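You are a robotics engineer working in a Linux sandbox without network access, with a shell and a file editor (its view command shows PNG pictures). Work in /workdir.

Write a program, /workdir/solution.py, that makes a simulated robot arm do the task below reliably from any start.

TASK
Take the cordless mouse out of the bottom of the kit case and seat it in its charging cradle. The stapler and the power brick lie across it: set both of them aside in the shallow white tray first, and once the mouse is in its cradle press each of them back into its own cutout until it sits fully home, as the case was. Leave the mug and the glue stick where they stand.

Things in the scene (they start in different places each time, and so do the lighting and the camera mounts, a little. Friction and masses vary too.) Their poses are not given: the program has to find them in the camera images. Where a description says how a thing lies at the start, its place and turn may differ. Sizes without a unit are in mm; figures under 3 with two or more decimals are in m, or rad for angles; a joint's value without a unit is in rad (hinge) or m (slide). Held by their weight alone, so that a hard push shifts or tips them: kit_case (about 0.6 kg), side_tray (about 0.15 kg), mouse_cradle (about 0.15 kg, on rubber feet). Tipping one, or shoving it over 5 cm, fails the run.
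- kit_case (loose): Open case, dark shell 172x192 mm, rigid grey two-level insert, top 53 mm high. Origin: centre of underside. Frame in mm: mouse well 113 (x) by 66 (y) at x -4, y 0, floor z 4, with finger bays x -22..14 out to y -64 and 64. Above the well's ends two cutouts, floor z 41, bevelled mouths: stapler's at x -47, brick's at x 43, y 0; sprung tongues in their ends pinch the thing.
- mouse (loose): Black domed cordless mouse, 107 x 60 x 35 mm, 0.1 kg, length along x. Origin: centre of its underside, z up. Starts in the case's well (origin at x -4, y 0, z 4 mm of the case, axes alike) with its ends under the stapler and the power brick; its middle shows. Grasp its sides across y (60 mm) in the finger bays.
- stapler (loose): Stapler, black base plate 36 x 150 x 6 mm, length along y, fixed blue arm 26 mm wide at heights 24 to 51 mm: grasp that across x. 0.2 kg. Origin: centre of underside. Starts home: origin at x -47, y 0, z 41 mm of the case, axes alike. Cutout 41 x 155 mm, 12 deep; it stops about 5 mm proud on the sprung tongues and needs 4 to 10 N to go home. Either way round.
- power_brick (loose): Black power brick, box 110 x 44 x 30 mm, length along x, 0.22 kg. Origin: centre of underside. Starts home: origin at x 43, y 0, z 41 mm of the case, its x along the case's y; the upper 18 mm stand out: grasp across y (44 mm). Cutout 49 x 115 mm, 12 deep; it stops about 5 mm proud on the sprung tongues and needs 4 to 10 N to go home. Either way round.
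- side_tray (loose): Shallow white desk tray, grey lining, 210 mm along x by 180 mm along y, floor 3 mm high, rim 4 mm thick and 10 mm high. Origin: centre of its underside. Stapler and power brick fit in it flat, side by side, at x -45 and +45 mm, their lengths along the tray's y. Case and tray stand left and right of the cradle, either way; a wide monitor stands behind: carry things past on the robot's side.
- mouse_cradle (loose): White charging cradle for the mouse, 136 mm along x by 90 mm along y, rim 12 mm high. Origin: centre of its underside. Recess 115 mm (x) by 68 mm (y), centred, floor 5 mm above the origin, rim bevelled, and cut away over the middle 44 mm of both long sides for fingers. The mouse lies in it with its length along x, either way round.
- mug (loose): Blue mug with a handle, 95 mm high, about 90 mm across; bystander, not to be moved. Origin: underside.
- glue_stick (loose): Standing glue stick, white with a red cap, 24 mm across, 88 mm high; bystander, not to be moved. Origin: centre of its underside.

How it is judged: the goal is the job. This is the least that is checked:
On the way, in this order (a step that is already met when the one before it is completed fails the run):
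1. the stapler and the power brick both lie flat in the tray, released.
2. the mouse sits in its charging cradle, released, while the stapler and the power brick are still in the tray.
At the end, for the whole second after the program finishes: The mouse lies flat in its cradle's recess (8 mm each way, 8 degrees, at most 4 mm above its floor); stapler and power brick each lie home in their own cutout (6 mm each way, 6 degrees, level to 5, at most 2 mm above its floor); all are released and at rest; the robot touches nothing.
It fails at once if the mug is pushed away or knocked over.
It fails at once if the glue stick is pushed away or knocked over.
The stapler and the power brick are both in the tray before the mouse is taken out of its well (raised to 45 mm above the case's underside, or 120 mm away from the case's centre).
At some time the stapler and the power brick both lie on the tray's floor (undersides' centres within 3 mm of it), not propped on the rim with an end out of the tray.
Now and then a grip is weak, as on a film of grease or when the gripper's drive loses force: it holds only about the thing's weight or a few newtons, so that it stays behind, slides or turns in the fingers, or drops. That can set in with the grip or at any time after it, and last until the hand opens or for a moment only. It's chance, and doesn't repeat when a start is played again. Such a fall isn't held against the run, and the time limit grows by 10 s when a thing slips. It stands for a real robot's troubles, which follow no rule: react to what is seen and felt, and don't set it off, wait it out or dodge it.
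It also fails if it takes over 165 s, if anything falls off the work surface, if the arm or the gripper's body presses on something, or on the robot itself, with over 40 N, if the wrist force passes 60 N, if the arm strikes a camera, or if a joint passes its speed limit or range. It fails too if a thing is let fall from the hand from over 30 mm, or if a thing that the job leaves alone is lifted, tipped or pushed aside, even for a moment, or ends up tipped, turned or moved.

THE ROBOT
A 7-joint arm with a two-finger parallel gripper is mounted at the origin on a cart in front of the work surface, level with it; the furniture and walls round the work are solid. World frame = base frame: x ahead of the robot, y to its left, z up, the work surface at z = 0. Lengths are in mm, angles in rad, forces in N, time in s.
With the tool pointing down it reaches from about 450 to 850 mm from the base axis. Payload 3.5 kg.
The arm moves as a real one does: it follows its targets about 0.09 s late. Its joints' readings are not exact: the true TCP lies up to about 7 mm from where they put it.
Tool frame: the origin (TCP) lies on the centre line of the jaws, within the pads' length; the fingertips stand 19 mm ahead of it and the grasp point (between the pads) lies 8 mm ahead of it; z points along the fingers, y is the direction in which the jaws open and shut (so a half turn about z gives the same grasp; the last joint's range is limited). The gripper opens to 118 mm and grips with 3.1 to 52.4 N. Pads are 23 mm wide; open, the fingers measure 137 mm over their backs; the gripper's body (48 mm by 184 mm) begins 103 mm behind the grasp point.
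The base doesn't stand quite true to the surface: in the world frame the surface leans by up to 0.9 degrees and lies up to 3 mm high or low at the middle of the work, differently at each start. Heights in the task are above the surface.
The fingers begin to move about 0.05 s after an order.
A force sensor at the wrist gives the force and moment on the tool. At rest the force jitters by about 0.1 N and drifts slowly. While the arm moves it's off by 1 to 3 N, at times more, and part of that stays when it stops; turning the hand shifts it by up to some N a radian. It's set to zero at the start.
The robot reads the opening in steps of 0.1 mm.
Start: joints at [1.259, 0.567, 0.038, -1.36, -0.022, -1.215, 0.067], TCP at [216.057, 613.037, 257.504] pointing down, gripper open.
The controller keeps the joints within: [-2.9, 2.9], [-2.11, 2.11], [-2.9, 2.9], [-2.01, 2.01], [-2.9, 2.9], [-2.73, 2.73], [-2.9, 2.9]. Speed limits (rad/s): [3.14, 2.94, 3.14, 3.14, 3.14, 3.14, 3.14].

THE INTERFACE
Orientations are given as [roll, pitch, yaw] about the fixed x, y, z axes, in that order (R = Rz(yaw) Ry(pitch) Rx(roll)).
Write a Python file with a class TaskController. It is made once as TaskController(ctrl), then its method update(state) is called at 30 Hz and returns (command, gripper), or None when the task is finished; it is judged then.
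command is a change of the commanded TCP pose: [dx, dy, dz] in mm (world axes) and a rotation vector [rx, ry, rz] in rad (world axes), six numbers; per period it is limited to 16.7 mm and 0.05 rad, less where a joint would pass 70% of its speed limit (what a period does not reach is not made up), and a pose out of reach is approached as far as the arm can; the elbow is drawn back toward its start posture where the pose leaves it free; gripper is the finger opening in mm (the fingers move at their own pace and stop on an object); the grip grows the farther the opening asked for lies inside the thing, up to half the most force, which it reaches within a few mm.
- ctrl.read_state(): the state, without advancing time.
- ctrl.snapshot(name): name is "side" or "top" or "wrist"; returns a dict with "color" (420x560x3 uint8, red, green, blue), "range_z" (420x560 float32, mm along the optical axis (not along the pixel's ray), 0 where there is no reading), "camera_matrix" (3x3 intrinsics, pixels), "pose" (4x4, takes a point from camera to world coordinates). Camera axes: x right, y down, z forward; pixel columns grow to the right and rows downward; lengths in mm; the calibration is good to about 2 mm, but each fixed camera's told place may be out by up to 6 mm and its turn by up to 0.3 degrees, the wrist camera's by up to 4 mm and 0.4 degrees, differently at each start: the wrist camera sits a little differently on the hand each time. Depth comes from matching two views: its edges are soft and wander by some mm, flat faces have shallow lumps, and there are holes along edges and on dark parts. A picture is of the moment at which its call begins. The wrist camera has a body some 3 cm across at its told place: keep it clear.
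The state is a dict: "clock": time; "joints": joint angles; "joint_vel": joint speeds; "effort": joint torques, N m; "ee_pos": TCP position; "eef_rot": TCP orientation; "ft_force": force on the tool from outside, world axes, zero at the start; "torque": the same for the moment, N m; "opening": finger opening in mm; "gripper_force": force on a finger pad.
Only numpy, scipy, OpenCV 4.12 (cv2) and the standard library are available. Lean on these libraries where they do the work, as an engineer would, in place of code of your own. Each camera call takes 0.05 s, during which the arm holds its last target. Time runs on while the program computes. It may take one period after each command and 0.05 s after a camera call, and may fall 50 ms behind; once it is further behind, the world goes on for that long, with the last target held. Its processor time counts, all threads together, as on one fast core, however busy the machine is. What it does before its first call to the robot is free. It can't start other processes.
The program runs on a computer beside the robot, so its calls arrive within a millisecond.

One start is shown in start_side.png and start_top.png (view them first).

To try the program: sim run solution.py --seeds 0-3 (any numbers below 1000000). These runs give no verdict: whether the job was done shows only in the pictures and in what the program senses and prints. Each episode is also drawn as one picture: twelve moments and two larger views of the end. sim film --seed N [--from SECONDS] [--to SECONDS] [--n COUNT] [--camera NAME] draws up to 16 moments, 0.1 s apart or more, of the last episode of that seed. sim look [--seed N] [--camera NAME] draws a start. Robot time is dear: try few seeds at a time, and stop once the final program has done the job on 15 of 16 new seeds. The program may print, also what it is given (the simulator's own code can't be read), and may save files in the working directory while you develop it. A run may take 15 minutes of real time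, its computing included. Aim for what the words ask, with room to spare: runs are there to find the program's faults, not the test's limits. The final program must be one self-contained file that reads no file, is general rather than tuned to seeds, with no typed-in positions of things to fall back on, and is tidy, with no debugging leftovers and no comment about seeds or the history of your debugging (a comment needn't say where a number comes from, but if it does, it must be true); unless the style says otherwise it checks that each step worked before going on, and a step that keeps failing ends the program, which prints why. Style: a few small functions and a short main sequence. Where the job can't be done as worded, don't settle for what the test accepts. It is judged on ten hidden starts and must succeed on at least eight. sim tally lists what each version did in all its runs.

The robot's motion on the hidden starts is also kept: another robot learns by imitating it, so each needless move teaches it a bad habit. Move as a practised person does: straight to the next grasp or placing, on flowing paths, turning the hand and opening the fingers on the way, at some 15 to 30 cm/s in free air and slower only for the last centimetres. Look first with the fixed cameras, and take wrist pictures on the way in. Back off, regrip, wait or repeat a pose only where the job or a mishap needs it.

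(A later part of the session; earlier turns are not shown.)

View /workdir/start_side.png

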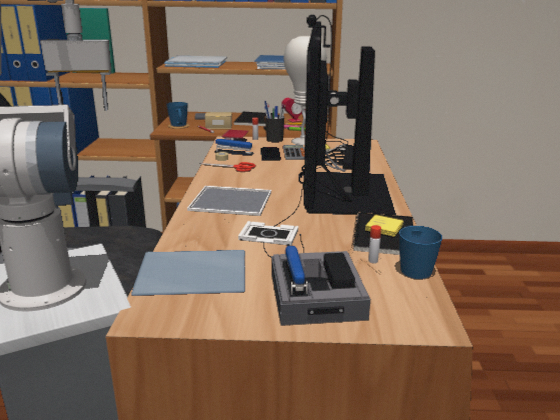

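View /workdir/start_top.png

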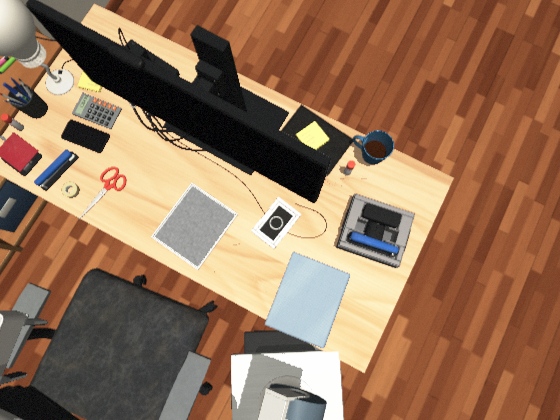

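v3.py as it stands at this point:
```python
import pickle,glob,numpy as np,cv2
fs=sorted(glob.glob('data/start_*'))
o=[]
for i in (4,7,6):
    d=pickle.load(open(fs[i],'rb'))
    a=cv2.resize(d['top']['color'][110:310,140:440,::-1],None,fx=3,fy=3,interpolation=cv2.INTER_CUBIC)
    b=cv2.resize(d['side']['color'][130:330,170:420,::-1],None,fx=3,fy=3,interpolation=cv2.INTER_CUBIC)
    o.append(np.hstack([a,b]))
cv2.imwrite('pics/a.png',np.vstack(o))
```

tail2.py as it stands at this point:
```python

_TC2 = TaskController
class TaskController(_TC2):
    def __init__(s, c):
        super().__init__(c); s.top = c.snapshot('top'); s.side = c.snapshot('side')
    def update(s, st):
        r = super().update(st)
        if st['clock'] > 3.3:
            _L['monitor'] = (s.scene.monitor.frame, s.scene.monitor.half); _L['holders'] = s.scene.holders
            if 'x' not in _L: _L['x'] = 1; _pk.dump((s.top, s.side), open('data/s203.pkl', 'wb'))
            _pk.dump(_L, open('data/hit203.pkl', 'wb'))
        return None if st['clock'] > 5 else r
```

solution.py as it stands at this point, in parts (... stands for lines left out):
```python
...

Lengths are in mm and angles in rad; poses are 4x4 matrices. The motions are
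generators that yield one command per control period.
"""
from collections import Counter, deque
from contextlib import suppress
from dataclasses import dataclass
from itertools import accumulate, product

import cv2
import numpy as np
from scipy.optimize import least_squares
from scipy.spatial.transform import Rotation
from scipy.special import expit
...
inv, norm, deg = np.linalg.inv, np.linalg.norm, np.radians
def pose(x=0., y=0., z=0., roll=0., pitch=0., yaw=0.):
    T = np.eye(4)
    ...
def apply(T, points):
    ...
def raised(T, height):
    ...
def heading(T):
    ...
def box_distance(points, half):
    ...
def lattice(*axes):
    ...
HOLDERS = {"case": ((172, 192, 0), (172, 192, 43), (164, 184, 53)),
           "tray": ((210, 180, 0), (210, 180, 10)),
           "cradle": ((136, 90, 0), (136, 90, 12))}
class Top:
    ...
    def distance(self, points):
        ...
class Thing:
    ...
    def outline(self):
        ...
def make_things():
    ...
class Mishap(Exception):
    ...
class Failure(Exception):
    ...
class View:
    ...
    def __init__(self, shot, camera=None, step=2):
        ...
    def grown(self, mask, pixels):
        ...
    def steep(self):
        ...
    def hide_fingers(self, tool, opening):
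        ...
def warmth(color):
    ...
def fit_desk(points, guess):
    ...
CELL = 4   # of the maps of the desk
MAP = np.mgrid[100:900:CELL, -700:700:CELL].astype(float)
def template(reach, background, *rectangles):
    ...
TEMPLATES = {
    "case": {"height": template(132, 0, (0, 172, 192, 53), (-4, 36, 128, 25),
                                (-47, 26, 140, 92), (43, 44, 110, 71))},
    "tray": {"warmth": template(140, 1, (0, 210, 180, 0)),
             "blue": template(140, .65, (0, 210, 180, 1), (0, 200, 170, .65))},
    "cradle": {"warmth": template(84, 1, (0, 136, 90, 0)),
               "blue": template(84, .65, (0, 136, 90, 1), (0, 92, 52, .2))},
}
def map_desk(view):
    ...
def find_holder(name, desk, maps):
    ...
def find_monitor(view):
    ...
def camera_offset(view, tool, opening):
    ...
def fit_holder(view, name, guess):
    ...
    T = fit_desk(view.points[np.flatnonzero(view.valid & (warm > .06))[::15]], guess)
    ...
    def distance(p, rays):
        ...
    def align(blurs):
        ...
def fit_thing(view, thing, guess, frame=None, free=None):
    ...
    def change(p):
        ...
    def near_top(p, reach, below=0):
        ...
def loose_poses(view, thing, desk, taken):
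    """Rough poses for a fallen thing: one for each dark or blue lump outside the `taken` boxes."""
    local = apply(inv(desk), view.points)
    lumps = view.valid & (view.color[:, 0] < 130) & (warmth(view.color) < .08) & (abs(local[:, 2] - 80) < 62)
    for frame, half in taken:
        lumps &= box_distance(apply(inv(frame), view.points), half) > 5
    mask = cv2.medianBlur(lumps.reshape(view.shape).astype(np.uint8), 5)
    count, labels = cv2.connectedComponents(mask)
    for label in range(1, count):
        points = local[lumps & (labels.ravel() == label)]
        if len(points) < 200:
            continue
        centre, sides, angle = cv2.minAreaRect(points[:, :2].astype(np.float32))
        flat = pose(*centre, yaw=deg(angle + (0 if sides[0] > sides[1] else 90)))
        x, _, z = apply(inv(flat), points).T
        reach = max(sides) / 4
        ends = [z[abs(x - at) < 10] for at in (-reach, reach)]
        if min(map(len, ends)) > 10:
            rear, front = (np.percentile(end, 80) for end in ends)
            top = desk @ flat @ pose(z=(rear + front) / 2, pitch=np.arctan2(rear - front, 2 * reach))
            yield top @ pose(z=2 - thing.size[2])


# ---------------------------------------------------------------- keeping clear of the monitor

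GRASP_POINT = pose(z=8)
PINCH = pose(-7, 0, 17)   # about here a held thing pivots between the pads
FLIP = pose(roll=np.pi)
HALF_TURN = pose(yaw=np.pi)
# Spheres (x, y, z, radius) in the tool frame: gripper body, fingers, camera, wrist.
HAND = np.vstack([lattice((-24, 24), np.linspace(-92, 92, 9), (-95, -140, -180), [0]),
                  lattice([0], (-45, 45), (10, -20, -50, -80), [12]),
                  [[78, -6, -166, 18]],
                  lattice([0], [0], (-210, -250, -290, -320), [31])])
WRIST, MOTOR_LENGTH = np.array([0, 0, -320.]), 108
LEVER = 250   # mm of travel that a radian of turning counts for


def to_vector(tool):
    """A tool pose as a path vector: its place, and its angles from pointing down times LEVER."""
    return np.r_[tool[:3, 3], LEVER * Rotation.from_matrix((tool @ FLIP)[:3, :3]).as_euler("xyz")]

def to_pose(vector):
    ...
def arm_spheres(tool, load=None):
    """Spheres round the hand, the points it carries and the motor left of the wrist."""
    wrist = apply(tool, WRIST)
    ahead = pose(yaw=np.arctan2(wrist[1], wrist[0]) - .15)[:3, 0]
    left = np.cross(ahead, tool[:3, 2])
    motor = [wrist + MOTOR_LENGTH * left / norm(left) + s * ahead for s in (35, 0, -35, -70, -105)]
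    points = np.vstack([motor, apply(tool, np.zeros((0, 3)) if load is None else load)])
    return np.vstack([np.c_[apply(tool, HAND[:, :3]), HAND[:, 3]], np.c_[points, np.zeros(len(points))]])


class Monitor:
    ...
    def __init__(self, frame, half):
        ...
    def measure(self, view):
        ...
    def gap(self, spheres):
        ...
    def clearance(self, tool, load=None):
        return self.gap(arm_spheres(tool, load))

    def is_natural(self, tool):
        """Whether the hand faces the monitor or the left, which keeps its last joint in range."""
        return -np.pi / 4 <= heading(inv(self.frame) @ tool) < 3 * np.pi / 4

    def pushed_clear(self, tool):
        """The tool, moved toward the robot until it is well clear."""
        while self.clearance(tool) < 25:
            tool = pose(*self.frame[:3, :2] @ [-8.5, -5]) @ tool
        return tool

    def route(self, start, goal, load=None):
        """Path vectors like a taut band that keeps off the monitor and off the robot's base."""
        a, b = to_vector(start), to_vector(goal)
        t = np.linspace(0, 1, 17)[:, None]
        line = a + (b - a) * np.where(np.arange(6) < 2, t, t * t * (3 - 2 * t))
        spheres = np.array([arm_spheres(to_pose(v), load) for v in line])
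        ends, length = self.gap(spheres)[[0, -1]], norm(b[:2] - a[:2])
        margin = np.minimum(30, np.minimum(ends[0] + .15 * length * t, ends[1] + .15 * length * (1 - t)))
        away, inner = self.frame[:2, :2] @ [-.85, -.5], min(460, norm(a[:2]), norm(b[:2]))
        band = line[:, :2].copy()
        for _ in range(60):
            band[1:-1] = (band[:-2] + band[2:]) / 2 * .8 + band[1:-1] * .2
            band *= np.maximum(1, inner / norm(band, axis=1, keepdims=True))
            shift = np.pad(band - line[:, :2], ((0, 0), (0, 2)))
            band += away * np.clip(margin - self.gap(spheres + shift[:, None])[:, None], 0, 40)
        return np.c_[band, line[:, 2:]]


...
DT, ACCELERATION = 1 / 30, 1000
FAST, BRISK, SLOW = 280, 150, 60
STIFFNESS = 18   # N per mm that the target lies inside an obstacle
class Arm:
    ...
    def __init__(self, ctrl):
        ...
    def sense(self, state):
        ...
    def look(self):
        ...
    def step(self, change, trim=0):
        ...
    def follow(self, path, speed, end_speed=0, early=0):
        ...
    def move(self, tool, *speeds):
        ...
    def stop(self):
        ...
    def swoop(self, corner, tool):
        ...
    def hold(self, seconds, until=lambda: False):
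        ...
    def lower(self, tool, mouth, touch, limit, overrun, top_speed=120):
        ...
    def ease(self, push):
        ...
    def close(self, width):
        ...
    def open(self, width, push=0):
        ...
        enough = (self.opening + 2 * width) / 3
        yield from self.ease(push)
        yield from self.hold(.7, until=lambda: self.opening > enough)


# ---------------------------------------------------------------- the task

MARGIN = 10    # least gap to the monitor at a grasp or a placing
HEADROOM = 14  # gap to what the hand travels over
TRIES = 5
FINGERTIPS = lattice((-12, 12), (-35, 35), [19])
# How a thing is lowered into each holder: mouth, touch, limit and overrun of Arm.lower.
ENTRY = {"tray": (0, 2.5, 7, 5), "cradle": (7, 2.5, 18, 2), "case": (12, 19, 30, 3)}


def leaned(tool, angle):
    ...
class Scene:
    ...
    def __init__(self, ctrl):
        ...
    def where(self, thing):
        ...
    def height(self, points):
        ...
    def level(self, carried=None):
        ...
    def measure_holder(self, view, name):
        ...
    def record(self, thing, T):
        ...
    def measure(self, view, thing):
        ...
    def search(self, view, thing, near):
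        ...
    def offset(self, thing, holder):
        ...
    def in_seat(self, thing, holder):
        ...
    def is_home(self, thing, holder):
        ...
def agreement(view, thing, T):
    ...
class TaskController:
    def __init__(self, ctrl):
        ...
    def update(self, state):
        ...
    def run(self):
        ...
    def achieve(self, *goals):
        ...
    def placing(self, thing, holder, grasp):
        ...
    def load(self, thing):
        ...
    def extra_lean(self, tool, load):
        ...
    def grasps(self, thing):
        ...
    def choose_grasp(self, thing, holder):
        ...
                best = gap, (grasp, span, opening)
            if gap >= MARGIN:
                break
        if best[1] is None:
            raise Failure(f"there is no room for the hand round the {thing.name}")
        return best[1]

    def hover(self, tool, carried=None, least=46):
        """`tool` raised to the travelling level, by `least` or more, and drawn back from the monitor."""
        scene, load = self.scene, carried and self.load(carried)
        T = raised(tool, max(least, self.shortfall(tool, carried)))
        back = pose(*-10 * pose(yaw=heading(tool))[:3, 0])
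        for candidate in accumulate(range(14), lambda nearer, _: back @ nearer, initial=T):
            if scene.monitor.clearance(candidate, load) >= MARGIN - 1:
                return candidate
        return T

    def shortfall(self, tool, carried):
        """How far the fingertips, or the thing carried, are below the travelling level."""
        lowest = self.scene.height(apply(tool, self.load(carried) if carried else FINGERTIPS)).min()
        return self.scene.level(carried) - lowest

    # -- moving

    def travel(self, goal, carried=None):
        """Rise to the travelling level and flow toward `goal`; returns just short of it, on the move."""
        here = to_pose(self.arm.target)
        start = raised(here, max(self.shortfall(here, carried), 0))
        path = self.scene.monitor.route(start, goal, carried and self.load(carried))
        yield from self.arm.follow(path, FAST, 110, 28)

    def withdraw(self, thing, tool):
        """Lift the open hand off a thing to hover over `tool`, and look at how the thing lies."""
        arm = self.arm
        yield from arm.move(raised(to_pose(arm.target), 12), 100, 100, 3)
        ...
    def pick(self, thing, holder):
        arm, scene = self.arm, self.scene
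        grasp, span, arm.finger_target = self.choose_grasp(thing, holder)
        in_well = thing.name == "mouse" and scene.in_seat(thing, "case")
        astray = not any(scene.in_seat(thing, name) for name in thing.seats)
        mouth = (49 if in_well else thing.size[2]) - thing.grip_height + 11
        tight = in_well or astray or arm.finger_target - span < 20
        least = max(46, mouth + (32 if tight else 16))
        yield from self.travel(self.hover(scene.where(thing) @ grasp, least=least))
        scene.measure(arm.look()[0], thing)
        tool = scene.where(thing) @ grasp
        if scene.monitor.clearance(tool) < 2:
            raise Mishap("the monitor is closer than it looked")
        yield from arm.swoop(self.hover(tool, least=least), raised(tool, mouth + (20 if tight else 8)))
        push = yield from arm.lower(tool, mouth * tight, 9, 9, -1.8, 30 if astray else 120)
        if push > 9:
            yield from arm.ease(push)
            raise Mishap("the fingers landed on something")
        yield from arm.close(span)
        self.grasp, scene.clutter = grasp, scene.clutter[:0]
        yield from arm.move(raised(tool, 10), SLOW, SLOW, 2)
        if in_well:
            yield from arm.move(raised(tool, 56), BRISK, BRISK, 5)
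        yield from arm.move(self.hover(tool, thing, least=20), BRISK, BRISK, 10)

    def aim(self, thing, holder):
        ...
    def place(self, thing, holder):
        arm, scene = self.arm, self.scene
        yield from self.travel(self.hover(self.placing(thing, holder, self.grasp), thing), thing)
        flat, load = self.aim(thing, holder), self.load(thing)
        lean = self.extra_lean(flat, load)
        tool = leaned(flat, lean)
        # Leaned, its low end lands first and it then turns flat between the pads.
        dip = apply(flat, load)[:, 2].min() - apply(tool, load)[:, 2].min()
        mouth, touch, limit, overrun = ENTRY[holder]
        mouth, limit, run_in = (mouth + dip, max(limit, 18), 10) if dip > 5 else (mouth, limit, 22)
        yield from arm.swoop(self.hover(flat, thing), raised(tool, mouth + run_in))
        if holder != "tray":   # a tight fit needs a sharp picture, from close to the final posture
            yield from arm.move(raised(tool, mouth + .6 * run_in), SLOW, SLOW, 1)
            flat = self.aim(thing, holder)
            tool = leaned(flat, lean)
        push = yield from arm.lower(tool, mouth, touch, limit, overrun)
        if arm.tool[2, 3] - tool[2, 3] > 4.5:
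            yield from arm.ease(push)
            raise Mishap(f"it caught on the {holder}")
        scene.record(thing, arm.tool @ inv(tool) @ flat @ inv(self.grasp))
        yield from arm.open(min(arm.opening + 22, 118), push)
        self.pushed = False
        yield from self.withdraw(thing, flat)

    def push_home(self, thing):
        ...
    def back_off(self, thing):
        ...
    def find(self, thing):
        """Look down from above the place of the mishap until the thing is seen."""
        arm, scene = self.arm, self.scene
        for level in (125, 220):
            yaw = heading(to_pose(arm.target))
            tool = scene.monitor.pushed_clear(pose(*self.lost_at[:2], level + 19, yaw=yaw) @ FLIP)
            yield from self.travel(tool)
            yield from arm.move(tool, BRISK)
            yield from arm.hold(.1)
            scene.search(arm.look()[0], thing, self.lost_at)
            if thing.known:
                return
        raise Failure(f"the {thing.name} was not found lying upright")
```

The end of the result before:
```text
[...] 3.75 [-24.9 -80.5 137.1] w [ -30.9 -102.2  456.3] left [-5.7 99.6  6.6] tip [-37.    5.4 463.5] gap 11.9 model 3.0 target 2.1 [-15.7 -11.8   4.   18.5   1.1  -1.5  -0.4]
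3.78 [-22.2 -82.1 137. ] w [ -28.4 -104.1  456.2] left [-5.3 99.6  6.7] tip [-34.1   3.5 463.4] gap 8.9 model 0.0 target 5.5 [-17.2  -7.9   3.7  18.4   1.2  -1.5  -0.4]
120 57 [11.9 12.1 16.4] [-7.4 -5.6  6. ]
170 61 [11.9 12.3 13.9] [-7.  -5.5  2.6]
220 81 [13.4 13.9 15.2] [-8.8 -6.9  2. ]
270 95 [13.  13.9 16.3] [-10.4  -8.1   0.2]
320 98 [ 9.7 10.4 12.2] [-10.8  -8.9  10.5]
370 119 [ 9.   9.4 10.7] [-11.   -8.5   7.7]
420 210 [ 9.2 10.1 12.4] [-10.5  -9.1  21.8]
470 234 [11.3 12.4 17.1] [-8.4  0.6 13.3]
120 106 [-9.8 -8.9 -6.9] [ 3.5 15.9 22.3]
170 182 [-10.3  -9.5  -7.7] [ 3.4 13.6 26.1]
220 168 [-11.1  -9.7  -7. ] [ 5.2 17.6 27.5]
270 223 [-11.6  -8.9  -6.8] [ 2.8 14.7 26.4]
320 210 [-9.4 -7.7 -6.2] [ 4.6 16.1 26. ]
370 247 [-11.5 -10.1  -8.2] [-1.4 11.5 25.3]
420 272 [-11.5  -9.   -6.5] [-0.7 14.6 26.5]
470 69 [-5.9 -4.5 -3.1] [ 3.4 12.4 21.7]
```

```bash
cd /workdir && cat > mock.py <<'E'
"""Kinematic mock: perfect perception, lagged arm; reports least clearance along the whole job."""
import pickle,glob,sys,copy,numpy as np
import solution as S
from solution import *
np.set_printoptions(precision=0,suppress=True,linewidth=220)
class C:
    def __init__(s,d): s.d=d
    def snapshot(s,n): return s.d[n]
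    def read_state(s): return s.d['st']
def scenes():
    try: return pickle.load(open('data/scenes.pkl','rb'))
    except FileNotFoundError: pass
    D=[pickle.load(open(f,'rb')) for f in sorted(glob.glob('data/start_*'))]
    t,sd=pickle.load(open('data/s203.pkl','rb'));D.append(dict(D[0],top=t,side=sd))
    out=[]
    for d in D:
        sc=Scene(C(d));out.append((sc.holders,sc.monitor.frame,sc.monitor.half))
    pickle.dump(out,open('data/scenes.pkl','wb'));return out
d0=pickle.load(open(sorted(glob.glob('data/start_*'))[0],'rb'))
SC0=Scene(C(d0));ARM0=Arm(C(d0));ARM0.ctrl=None
def run(i,H,F,half):
    sc=copy.deepcopy(SC0);sc.holders=dict(H);sc.monitor=Monitor(F,half);arm=copy.deepcopy(ARM0)
    G=[]
    class T(TaskController):
        def aim(s,thing,holder): return s.placing(thing,holder,s.grasp)
        def choose_grasp(s,thing,holder):
            r=super().choose_grasp(thing,holder);e=np.degrees(Rotation.from_matrix((r[0]@FLIP)[:3,:3]).as_euler('xyz'));s.th=thing
            G.append('%s%d/%d%s%s'%(thing.name[0],round(abs(e[1])),round(abs(e[0])),'E' if r[1]>100 else '', '+' if abs((r[0]@GRASP_POINT)[:2,3]).max()>9 else ''));return r
    tc=T(None);S.Arm=lambda c:arm;S.Scene=lambda c:sc
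    arm.look=lambda:(None,arm.tool)
    def measure(v,th):
        sc.aligned=True
        if th.holder in th.seats: th.local=th.seats[th.holder] if (inv(th.seats[th.holder])@th.local)[0,0]>0 else th.seats[th.holder]@HALF_TURN
    sc.measure=measure
    def close(w):
        yield from arm.hold(.2);arm.grip_width=w;st['opening']=w
    arm.close=close
    st=dict(d0['st']);tg=arm.tool.copy();q=[to_vector(tg)]*2;x=q[0].copy();log=[];t=0
    while True:
        r=tc.update(st)
        if r is None or t>120: break
        c,g=r;tg[:3,3]+=c[:3];tg[:3,:3]=cv2.Rodrigues(np.array(c[3:]))[0]@tg[:3,:3];q.append(to_vector(tg));x=x+.45*(q[-2]-x);T_=to_pose(x);t+=DT
        st=dict(st,ee_pos=T_[:3,3],eef_rot=Rotation.from_matrix(T_[:3,:3]).as_euler('xyz'),opening=arm.grip_width or g,gripper_force=26 if arm.grip_width else 0,ft_force=np.zeros(3))
        sp=arm_spheres(T_,tc.load(tc.th) if arm.grip_width else None);n=len(HAND);sp[n:,3]=0
        log.append((t,sc.aligned,sc.monitor.gap(sp[:n]),sc.monitor.gap(sp[n:n+5]),sc.monitor.gap(sp[n+5:]) if len(sp)>n+5 else 999,norm(q[-1][:3]-q[-2][:3])*30,norm(x[:2])))
    S.Arm,S.Scene=Arm,Scene
    A=np.array(log);U=A[A[:,1]==0];fast=A[A[:,5]>160]
    Cn=F@pose(-half[0],-half[1])
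    print(i,*[apply(inv(Cn),H[n][:3,3])[:2] for n in HOLDERS],'T%.0f'%t,'first',U[:,2:4].min(0),'all',A[:,2:5].min(0),'@',A[A[:,2:5].argmin(0),0],'fast',fast[:,2:5].min(0),'r%.0f'%A[:,6].min(),*G)
    return A
if __name__=='__main__':
    import io,contextlib
    L=scenes()
    for i in (map(int,sys.argv[1:]) if sys.argv[1:] else range(len(L))):
        b=io.StringIO()
        with contextlib.redirect_stdout(b): run(i,*L[i])
        print(b.getvalue().replace('done\n','').strip().replace('.',''))
E
time python3 mock.py
```

```text
0 [  53 -216] [-215  341] [-206  159] T46 first [27 27] all [20 19 49] @ [15 12 43] fast [20 19 49] r456 s0/0 p0/0 m0/0 p0/0 s0/0
1 [-142  265] [  -6 -128] [-99  74] T39 first [121 271] all [12  8 50] @ [22 24 13] fast [13 12 50] r457 s0/0 p4/0E m0/0 p4/0E s0/0
2 [  53 -210] [-175  275] [-183   86] T44 first [28 21] all [20 15 52] @ [37 14  6] fast [20 15 52] r456 s0/0 p0/0 m0/0 p0/0 s0/0
3 [  64 -127] [-231  357] [-80  79] T46 first [11 -5] all [11 -5 39] @ [ 3  3 43] fast [13  1 39] r455 s0/0 p0/0 m0/0 p0/0 s0/0
4 [-131  242] [  35 -209] [-33  27] T42 first [118 264] all [ 9 28  8] @ [23 26 23] fast [16 28 41] r459 s0/0 p8/0E m0/0 p8/0E s0/0
5 [  12 -191] [-163  322] [-76  88] T44 first [27 33] all [10 19 38] @ [25 14 25] fast [13 19 50] r454 s0/0 p0/0 m0/0 p0/0 s0/0
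6 [  -2 -183] [-198  261] [-90  73] T42 first [29 44] all [10 18 44] @ [24 11 24] fast [17 18 47] r455 s0/0 p0/0 m0/0 p0/0 s0/0
7 [-126  234] [ 103 -180] [-17  14] T43 first [113 259] all [11 19 17] @ [24 39 23] fast [14 19 39] r460 s0/0 p8/0E m0/0 p8/0E s0/0
8 [  80 -195] [-212  385] [-121  173] T48 first [23 13] all [16  8 47] @ [34 39  6] fast [16  8 47] r456 s0/0 p0/0 m0/0 p0/0 s0/0
9 [-257  227] [ 107 -174] [-159   46] T42 first [238 404] all [20 12 70] @ [30 17 29] fast [20 12 70] r458 s0/0 p0/0 m0/0 p0/0 s0/0
10 [  36 -201] [-229  234] [-115   46] T43 first [26 35] all [19 15 50] @ [24 35 23] fast [19 15 50] r454 s0/0 p0/0 m0/0 p0/0 s0/0
11 [-243  329] [  36 -182] [-145  106] T42 first [232 406] all [19 14 67] @ [13 17 29] fast [19 14 67] r449 s0/0 p0/0 m0/0 p0/0 s0/0
12 [-169  361] [  65 -229] [-141  119] T44 first [156 322] all [18 18 70] @ [14 18 31] fast [18 18 70] r456 s0/0 p0/0 m0/0 p0/0 s0/0
13 [-200  165] [  31 -156] [-12  25] T39 first [187 345] all [11 18 22] @ [22 28 21] fast [21 18 55] r456 s0/0 p0/0 m0/0 p0/0 s0/0
14 [  59 -103] [-185  384] [-144  113] T45 first [-3 -7] all [-3 -7  8] @ [ 3  3 42] fast [5 3 8] r457 s4/0 p4/0 m0/4 p4/0 s4/0
15 [-199  205] [  -4 -231] [-50  -0] T40 first [183 337] all [ 9 24 20] @ [22 12 22] fast [15 24 59] r458 s0/0 p0/0 m0/0 p0/0 s0/0
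16 [-228  221] [  83 -205] [-3 -9] T42 first [212 373] all [10 15 10] @ [25 17 23] fast [16 15 59] r453 s0/0 p0/0 m0/0 p0/0 s0/0
17 [-189  193] [  64 -180] [-7 31] T41 first [176 332] all [12 20 10] @ [24 29 22] fast [16 20 58] r459 s0/0 p0/0 m0/0 p0/0 s0/0
18 [-182  355] [  90 -227] [-144  155] T44 first [172 339] all [19 18 64] @ [14 19  5] fast [19 18 64] r458 s0/0 p0/0 m0/0 p0/0 s0/0
19 [-181  297] [  53 -193] [-81  72] T42 first [170 331] all [12 14 48] @ [24 17 23] fast [19 14 64] r456 s0/0 p0/0 m0/0 p0/0 s0/0
20 [-117  225] [ 111 -199] [-26  41] T43 first [108 257] all [12 21 23] @ [23 36 23] fast [17 21 33] r458 s0/0 p12/0E m0/0 p12/0E s0/0
21 [  27 -140] [-152  392] [-217   76] T45 first [20 16] all [20  5 37] @ [37  3 42] fast [20  8 37] r438 s0/0 p0/0 m0/0 p0/0 s0/0
22 [-236  325] [  94 -186] [-92 146] T44 first [222 391] all [13 10 54] @ [24 18 23] fast [19 10 63] r458 s0/0 p0/0 m0/0 p0/0 s0/0
23 [  54 -160] [-205  372] [-230  120] T46 first [28 17] all [21  9 45] @ [15 12 43] fast [21  9 45] r450 s0/0 p0/0 m0/0 p0/0 s0/0
24 [-126  304] [  27 -205] [ 6 18] T44 first [115 268] all [10 29 14] @ [26 28 24] fast [12 29 41] r454 s0/0 p8/0E m0/0 p8/0E s0/0
25 [-231  263] [  48 -165] [ 0 18] T43 first [217 382] all [14 15  4] @ [26 17 23] fast [17 15 70] r452 s0/0 p0/0 m0/0 p0/0 s0/0
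26 [-252  279] [  17 -164] [-69  27] T41 first [240 409] all [13 13 46] @ [23 16 22] fast [20 13 61] r457 s0/0 p0/0 m0/0 p0/0 s0/0
27 [  73 -164] [-152  207] [-89  35] T42 first [25 15] all [12 15 45] @ [23 35 24] fast [14 15 46] r454 s0/0 p0/0 m0/0 p0/0 s0/0
28 [  19 -206] [-150  341] [-137  123] T45 first [26 38] all [18 16 53] @ [11 12 25] fast [18 16 53] r455 s0/0 p0/0 m0/0 p0/0 s0/0
29 [ -10 -188] [-196  242] [-186   51] T41 first [29 50] all [22 21 61] @ [14 11 23] fast [22 21 61] r436 s0/0 p0/0 m0/0 p0/0 s0/0
30 [   0 -151] [-175  368] [-150   54] T44 first [20 39] all [19 12 57] @ [35 12 24] fast [19 12 57] r451 s0/0 p0/0 m0/0 p0/0 s0/0
31 [-245  345] [  69 -211] [-148  111] T43 first [235 407] all [19 15 53] @ [13 18  5] fast [19 15 53] r464 s0/0 p0/0 m0/0 p0/0 s0/0
32 [-217  394] [  15 -229] [-21  31] T46 first [206 377] all [10 23 21] @ [26 18 25] fast [19 23 68] r454 s0/0 p0/0 m0/0 p0/0 s0/0
33 [-154  298] [  74 -230] [-47  -9] T44 first [141 297] all [11 15  9] @ [26 31 24] fast [13 15 57] r459 s0/0 p0/0 m0/0 p0/0 s0/0
34 [-135  258] [  28 -133] [-0 33] T42 first [117 266] all [14 16 10] @ [25 14 22] fast [16 16 52] r458 s0/0 p4/0E m0/0 p4/0E s0/0
35 [  -4 -106] [-183  410] [-189  179] T44 first [16 50] all [15  3 36] @ [12 14 32] fast [16  3 36] r455 s0/0 p4/0 m0/4 p4/0 s0/0
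36 [  73 -183] [-155  365] [-207   64] T46 first [17  8] all [17  8 59] @ [ 3  3 15] fast [17  8 59] r427 s0/0 p0/0 m0/0 p0/0 s0/0
37 [-151  218] [  53 -173] [-40  14] T40 first [139 291] all [13 17 21] @ [22 13 22] fast [16 17 55] r466 s0/0 p0/0 m0/0 p0/0 s0/0
38 [  46 -130] [-175  392] [-87  73] T45 first [17  7] all [13  2 51] @ [26 12 25] fast [17  2 53] r457 s0/0 p0/0 m0/0 p0/0 s0/0
39 [-127  266] [  14 -174] [-104   59] T40 first [118 269] all [11 30 41] @ [22  9 28] fast [13 30 41] r458 s0/0 p8/0E m0/0 p8/0E s0/0
40 [  48 -106] [-208  272] [-228   76] T42 first [12  8] all [ 8 -1 16] @ [ 3  3 39] fast [13  7 21] r420 s4/0 p4/0 m0/4 p4/0 s4/0

real	1m25.035s
user	1m52.041s
sys	0m1.202s
```

```bash
cd /workdir && cp solution.py sol_v10.py && python3 - <<'E'
s=open('solution.py').read()
def rep(a,b):
    global s
    assert s.count(a)==1,a
    s=s.replace(a,b)
rep('''    motor = [wrist + MOTOR_LENGTH * left / norm(left) + s * ahead for s in (35, 0, -35, -70, -105)]
    points = np.vstack([motor, apply(tool, np.zeros((0, 3)) if load is None else load)])
    return np.vstack([np.c_[apply(tool, HAND[:, :3]), HAND[:, 3]], np.c_[points, np.zeros(len(points))]])
''','''    motor = wrist + MOTOR_LENGTH * left / norm(left) + MOTOR_RIM[:, None] * ahead
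    spheres = HAND if load is None else np.vstack([HAND, np.c_[load, np.zeros(len(load))]])
    return np.vstack([np.c_[motor, np.full(len(motor), MOTOR_PADDING)],
                      np.c_[apply(tool, spheres[:, :3]), spheres[:, 3]]])
''')
rep('''WRIST, MOTOR_LENGTH = np.array([0, 0, -320.]), 108
''','''WRIST = np.array([0, 0, -320.])
MOTOR_LENGTH, MOTOR_RIM = 108, np.array([35, 12, -12, -35, -70, -105.])
MOTOR_PADDING = 9   # so far from the fingers, its place is less certain than theirs
''')
rep('''    def pushed_clear(self, tool):
        """The tool, moved toward the robot until it is well clear."""
        while self.clearance(tool) < 25:
            tool = pose(*self.frame[:3, :2] @ [-8.5, -5]) @ tool
        return tool
''','''    def pushed_clear(self, tool, margin, load=None):
        """The tool, moved toward the robot or past the monitor's right end until it clears by `margin`."""
        directions = np.array([[-1, 0], [-.7, -.7], [0, -1]]) @ self.frame[:3, :2].T
        shifts = (np.arange(0, 300, 4)[:, None, None] * directions).reshape(-1, 3)
        gaps = self.gap(arm_spheres(tool, load) + np.pad(shifts, ((0, 0), (0, 1)))[:, None])
        return pose(*shifts[np.argmax(gaps >= margin)]) @ tool
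''')
rep("t = np.linspace(0, 1, 17)[:, None]","t = np.linspace(0, 1, 33)[:, None]")
rep("np.minimum(ends[0] + .15 * length * t, ends[1] + .15 * length * (1 - t))","np.minimum(ends[0] + .2 * length * t, ends[1] + .2 * length * (1 - t))")
rep('''    def hover(self, tool, carried=None, least=46):
        """`tool` raised to the travelling level, by `least` or more, and drawn back from the monitor."""
        scene, load = self.scene, carried and self.load(carried)
        T = raised(tool, max(least, self.shortfall(tool, carried)))
        back = pose(*-10 * pose(yaw=heading(tool))[:3, 0])
        for candidate in accumulate(range(14), lambda nearer, _: back @ nearer, initial=T):
            if scene.monitor.clearance(candidate, load) >= MARGIN - 1:
                return candidate
        return T
''','''    def hover(self, tool, carried=None, least=46, margin=MARGIN - 2):
        """`tool` raised to the travelling level, by `least` or more, and drawn back from the monitor."""
        T = raised(tool, max(least, self.shortfall(tool, carried)))
        return self.scene.monitor.pushed_clear(T, margin, carried and self.load(carried))
''')
rep('''    def travel(self, goal, carried=None):
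        """Rise to the travelling level and flow toward `goal`; returns just short of it, on the move."""
        here = to_pose(self.arm.target)
        start = raised(here, max(self.shortfall(here, carried), 0))
        path = self.scene.monitor.route(start, goal, carried and self.load(carried))
''','''    def travel(self, goal, carried=None):
        """Rise to the travelling level and flow toward `goal`; returns just short of it, on the move."""
        here = to_pose(self.arm.target)
        start = raised(here, max(self.shortfall(here, carried), 0))
        path = self.scene.monitor.route(start, goal, carried and self.load(carried))
''')
rep("yield from self.travel(self.hover(scene.where(thing) @ grasp, least=least))",
    "margin = ARRIVAL if scene.aligned else FIRST_ARRIVAL\n        yield from self.travel(self.hover(scene.where(thing) @ grasp, None, least, margin))")
rep("yield from self.travel(self.hover(self.placing(thing, holder, self.grasp), thing), thing)",
    "yield from self.travel(self.hover(self.placing(thing, holder, self.grasp), thing, margin=ARRIVAL), thing)")
rep("scene.monitor.pushed_clear(pose(*self.lost_at[:2], level + 19, yaw=yaw) @ FLIP)","scene.monitor.pushed_clear(pose(*self.lost_at[:2], level + 19, yaw=yaw) @ FLIP, FIRST_ARRIVAL)")
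rep('''MARGIN = 10    # least gap to the monitor at a grasp or a placing
HEADROOM = 14  # gap to what the hand travels over
''','''MARGIN = 10          # gap to the monitor at a grasp or a placing
ARRIVAL = 18         # the same on arriving over one
FIRST_ARRIVAL = 30   # the same while only the top camera has been heard
HEADROOM = 14        # gap to what the hand travels over
''')
rep("from itertools import accumulate, product","from itertools import product")
open('solution.py','w').write(s)
m=open('mock.py').read()
m=m.replace("n=len(HAND);sp[n:,3]=0","n=len(MOTOR_RIM);sp[:n,3]=0;h=n+len(HAND)").replace("sc.monitor.gap(sp[:n]),sc.monitor.gap(sp[n:n+5]),sc.monitor.gap(sp[n+5:]) if len(sp)>n+5 else 999","sc.monitor.gap(sp[n:h]),sc.monitor.gap(sp[:n]),sc.monitor.gap(sp[h:]) if len(sp)>h else 999")
m=m[:m.index("if __name__")]+'''L=scenes()
def one(i):
    import io,contextlib
    b=io.StringIO()
    with contextlib.redirect_stdout(b): run(i,*L[i])
    return b.getvalue().replace('done\\n','').strip().replace('.','')
if __name__=='__main__':
    from multiprocessing import Pool
    print('\\n'.join(Pool().map(one,list(map(int,sys.argv[1:])) or range(len(L)))))
'''
open('mock.py','w').write(m)
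E
nproc; export OMP_NUM_THREADS=1 OPENBLAS_NUM_THREADS=1; time python3 mock.py
```

```text
4
0 [  53 -216] [-215  341] [-206  159] T46 first [30 34] all [24 28 54] @ [15 15 25] fast [24 28 54] r458 s0/0 p0/0 m0/0 p0/0 s0/0
1 [-142  265] [  -6 -128] [-99  74] T39 first [121 271] all [10 21 31] @ [23 14 27] fast [11 24 31] r456 s0/0 p12/0E m0/0 p12/0E s0/0
2 [  53 -210] [-175  275] [-183   86] T45 first [32 34] all [22 29 57] @ [15 36 25] fast [22 29 57] r458 s0/0 p0/0 m0/0 p0/0 s0/0
3 [  64 -127] [-231  357] [-80  79] T46 first [26 27] all [ 9 20 42] @ [28 25 44] fast [13 20 42] r454 s4/0 p0/0 m0/0 p0/0 s4/0
4 [-131  242] [  35 -209] [-33  27] T41 first [118 265] all [-23  13   7] @ [25 26 23] fast [12 13 42] r459 s0/0 p8/0E m0/0 p8/0E s0/0
5 [  12 -191] [-163  322] [-76  88] T44 first [25 36] all [ 9 28 38] @ [27 14 25] fast [13 28 54] r453 s0/0 p0/0 m0/0 p0/0 s0/0
6 [  -2 -183] [-198  261] [-90  73] T42 first [27 43] all [ 8 28 43] @ [26 11 24] fast [23 28 49] r456 s0/0 p0/0 m0/0 p0/0 s0/0
7 [-126  234] [ 103 -180] [-17  14] T43 first [113 259] all [-11  28  16] @ [26 27 23] fast [15 28 40] r459 s0/0 p8/0E m0/0 p8/0E s0/0
8 [  80 -195] [-212  385] [-121  173] T48 first [28 29] all [22 26 55] @ [35 15 26] fast [22 26 55] r457 s0/0 p0/0 m0/0 p0/0 s0/0
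9 [-257  227] [ 107 -174] [-159   46] T42 first [239 404] all [24 29 81] @ [30 30  5] fast [24 29 81] r459 s0/0 p0/0 m0/0 p0/0 s0/0
10 [  36 -201] [-229  234] [-115   46] T43 first [25 37] all [20 28 51] @ [24 14 24] fast [22 28 51] r455 s0/0 p0/0 m0/0 p0/0 s0/0
11 [-243  329] [  36 -182] [-145  106] T42 first [232 406] all [20 28 73] @ [ 9 14 29] fast [20 28 73] r448 s0/0 p0/0 m0/0 p0/0 s0/0
12 [-169  361] [  65 -229] [-141  119] T44 first [156 323] all [22 28 76] @ [31 18 31] fast [22 28 76] r455 s0/0 p0/0 m0/0 p0/0 s0/0
13 [-200  165] [  31 -156] [-12  25] T39 first [188 346] all [-15  29  22] @ [24 12 21] fast [18 29 53] r456 s0/0 p0/0 m0/0 p0/0 s0/0
14 [  59 -103] [-185  384] [-144  113] T45 first [23 26] all [15 20 17] @ [23 24  5] fast [16 20 17] r458 s8/0 p4/0 m0/4 p4/0 s8/0
15 [-199  205] [  -4 -231] [-50  -0] T40 first [183 338] all [-7 30 16] @ [24 25 22] fast [10 32 61] r458 s0/0 p0/0 m0/0 p0/0 s0/0
16 [-228  221] [  83 -205] [-3 -9] T42 first [212 373] all [ 1 22 10] @ [26 27 23] fast [19 26 63] r452 s0/0 p0/0 m0/0 p0/0 s0/0
17 [-189  193] [  64 -180] [-7 31] T41 first [176 333] all [-8 29 10] @ [25 16 22] fast [23 29 65] r459 s0/0 p0/0 m0/0 p0/0 s0/0
18 [-182  355] [  90 -227] [-144  155] T44 first [167 334] all [22 28 69] @ [31 19  5] fast [22 28 69] r459 s0/0 p0/0 m0/0 p0/0 s0/0
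19 [-181  297] [  53 -193] [-81  72] T43 first [170 332] all [12 28 48] @ [25 30 23] fast [13 28 72] r457 s0/0 p0/0 m0/0 p0/0 s0/0
20 [-117  225] [ 111 -199] [-26  41] T43 first [109 257] all [11 31 23] @ [26  9 23] fast [13 31 34] r456 s0/0 p12/0E m0/0 p12/0E s0/0
21 [  27 -140] [-152  392] [-217   76] T45 first [32 31] all [22 25 45] @ [37 22 42] fast [22 25 45] r438 s4/0 p0/0 m0/0 p0/0 s4/0
22 [-236  325] [  94 -186] [-92 146] T44 first [222 391] all [11 26 54] @ [26 30 24] fast [12 26 76] r457 s0/0 p0/0 m0/0 p0/0 s0/0
23 [  54 -160] [-205  372] [-230  120] T46 first [28 26] all [22 26 51] @ [15  3 25] fast [22 26 51] r450 s0/0 p0/0 m0/0 p0/0 s0/0
24 [-126  304] [  27 -205] [ 6 18] T44 first [115 268] all [ 8 35 13] @ [27 37 23] fast [10 35 43] r454 s0/0 p8/0E m0/0 p8/0E s0/0
25 [-231  263] [  48 -165] [ 0 18] T43 first [217 382] all [-14  26   4] @ [26 28 23] fast [21 27 51] r452 s0/0 p0/0 m0/0 p0/0 s0/0
26 [-252  279] [  17 -164] [-69  27] T41 first [240 409] all [12 28 46] @ [25 13 22] fast [14 28 66] r458 s0/0 p0/0 m0/0 p0/0 s0/0
27 [  73 -164] [-152  207] [-89  35] T43 first [25 27] all [ 9 27 46] @ [26  3 24] fast [22 27 54] r456 s0/0 p0/0 m0/0 p0/0 s0/0
28 [  19 -206] [-150  341] [-137  123] T45 first [28 40] all [21 30 55] @ [15 14 25] fast [21 30 55] r455 s0/0 p0/0 m0/0 p0/0 s0/0
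29 [ -10 -188] [-196  242] [-186   51] T41 first [27 50] all [23 30 63] @ [14 30 23] fast [23 30 63] r436 s0/0 p0/0 m0/0 p0/0 s0/0
30 [   0 -151] [-175  368] [-150   54] T44 first [21 40] all [20 28 60] @ [14 35 24] fast [20 28 60] r451 s0/0 p0/0 m0/0 p0/0 s0/0
31 [-245  345] [  69 -211] [-148  111] T44 first [235 408] all [22 28 63] @ [13 18 39] fast [22 28 63] r460 s0/0 p0/0 m0/0 p0/0 s0/0
32 [-217  394] [  15 -229] [-21  31] T46 first [206 377] all [ 8 31 21] @ [28 18 25] fast [10 31 72] r455 s0/0 p0/0 m0/0 p0/0 s0/0
33 [-154  298] [  74 -230] [-47  -9] T44 first [141 297] all [-3 28  2] @ [26 31 24] fast [ 9 28 53] r457 s0/0 p0/0 m0/0 p0/0 s0/0
34 [-135  258] [  28 -133] [-0 33] T42 first [118 266] all [ 8 23 10] @ [26 17 22] fast [10 23 57] r457 s0/0 p4/0E m0/0 p4/0E s0/0
35 [  -4 -106] [-183  410] [-189  179] T44 first [25 70] all [20 21 39] @ [22  4 33] fast [20 22 39] r454 s0/0 p8/0 m0/4 p8/0 s0/0
36 [  73 -183] [-155  365] [-207   64] T47 first [25 31] all [20 25 57] @ [33 15 25] fast [20 25 57] r427 s0/0 p0/0 m0/0 p0/0 s0/0
37 [-151  218] [  53 -173] [-40  14] T40 first [140 291] all [-16  26  15] @ [24 25 22] fast [17 27 62] r464 s0/0 p0/0 m0/0 p0/0 s0/0
38 [  46 -130] [-175  392] [-87  73] T45 first [24 28] all [11 22 50] @ [28 24 25] fast [13 22 55] r455 s0/0 p4/0 m0/0 p4/0 s0/0
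39 [-127  266] [  14 -174] [-104   59] T40 first [118 269] all [11 34 43] @ [22 25 28] fast [13 34 43] r458 s0/0 p8/0E m0/0 p8/0E s0/0
40 [  48 -106] [-208  272] [-228   76] T43 first [26 28] all [19 20 20] @ [21 21 40] fast [20 21 26] r420 s8/0 p4/0 m0/4 p4/0 s8/0

real	0m23.401s
user	1m16.767s
sys	0m0.296s
```

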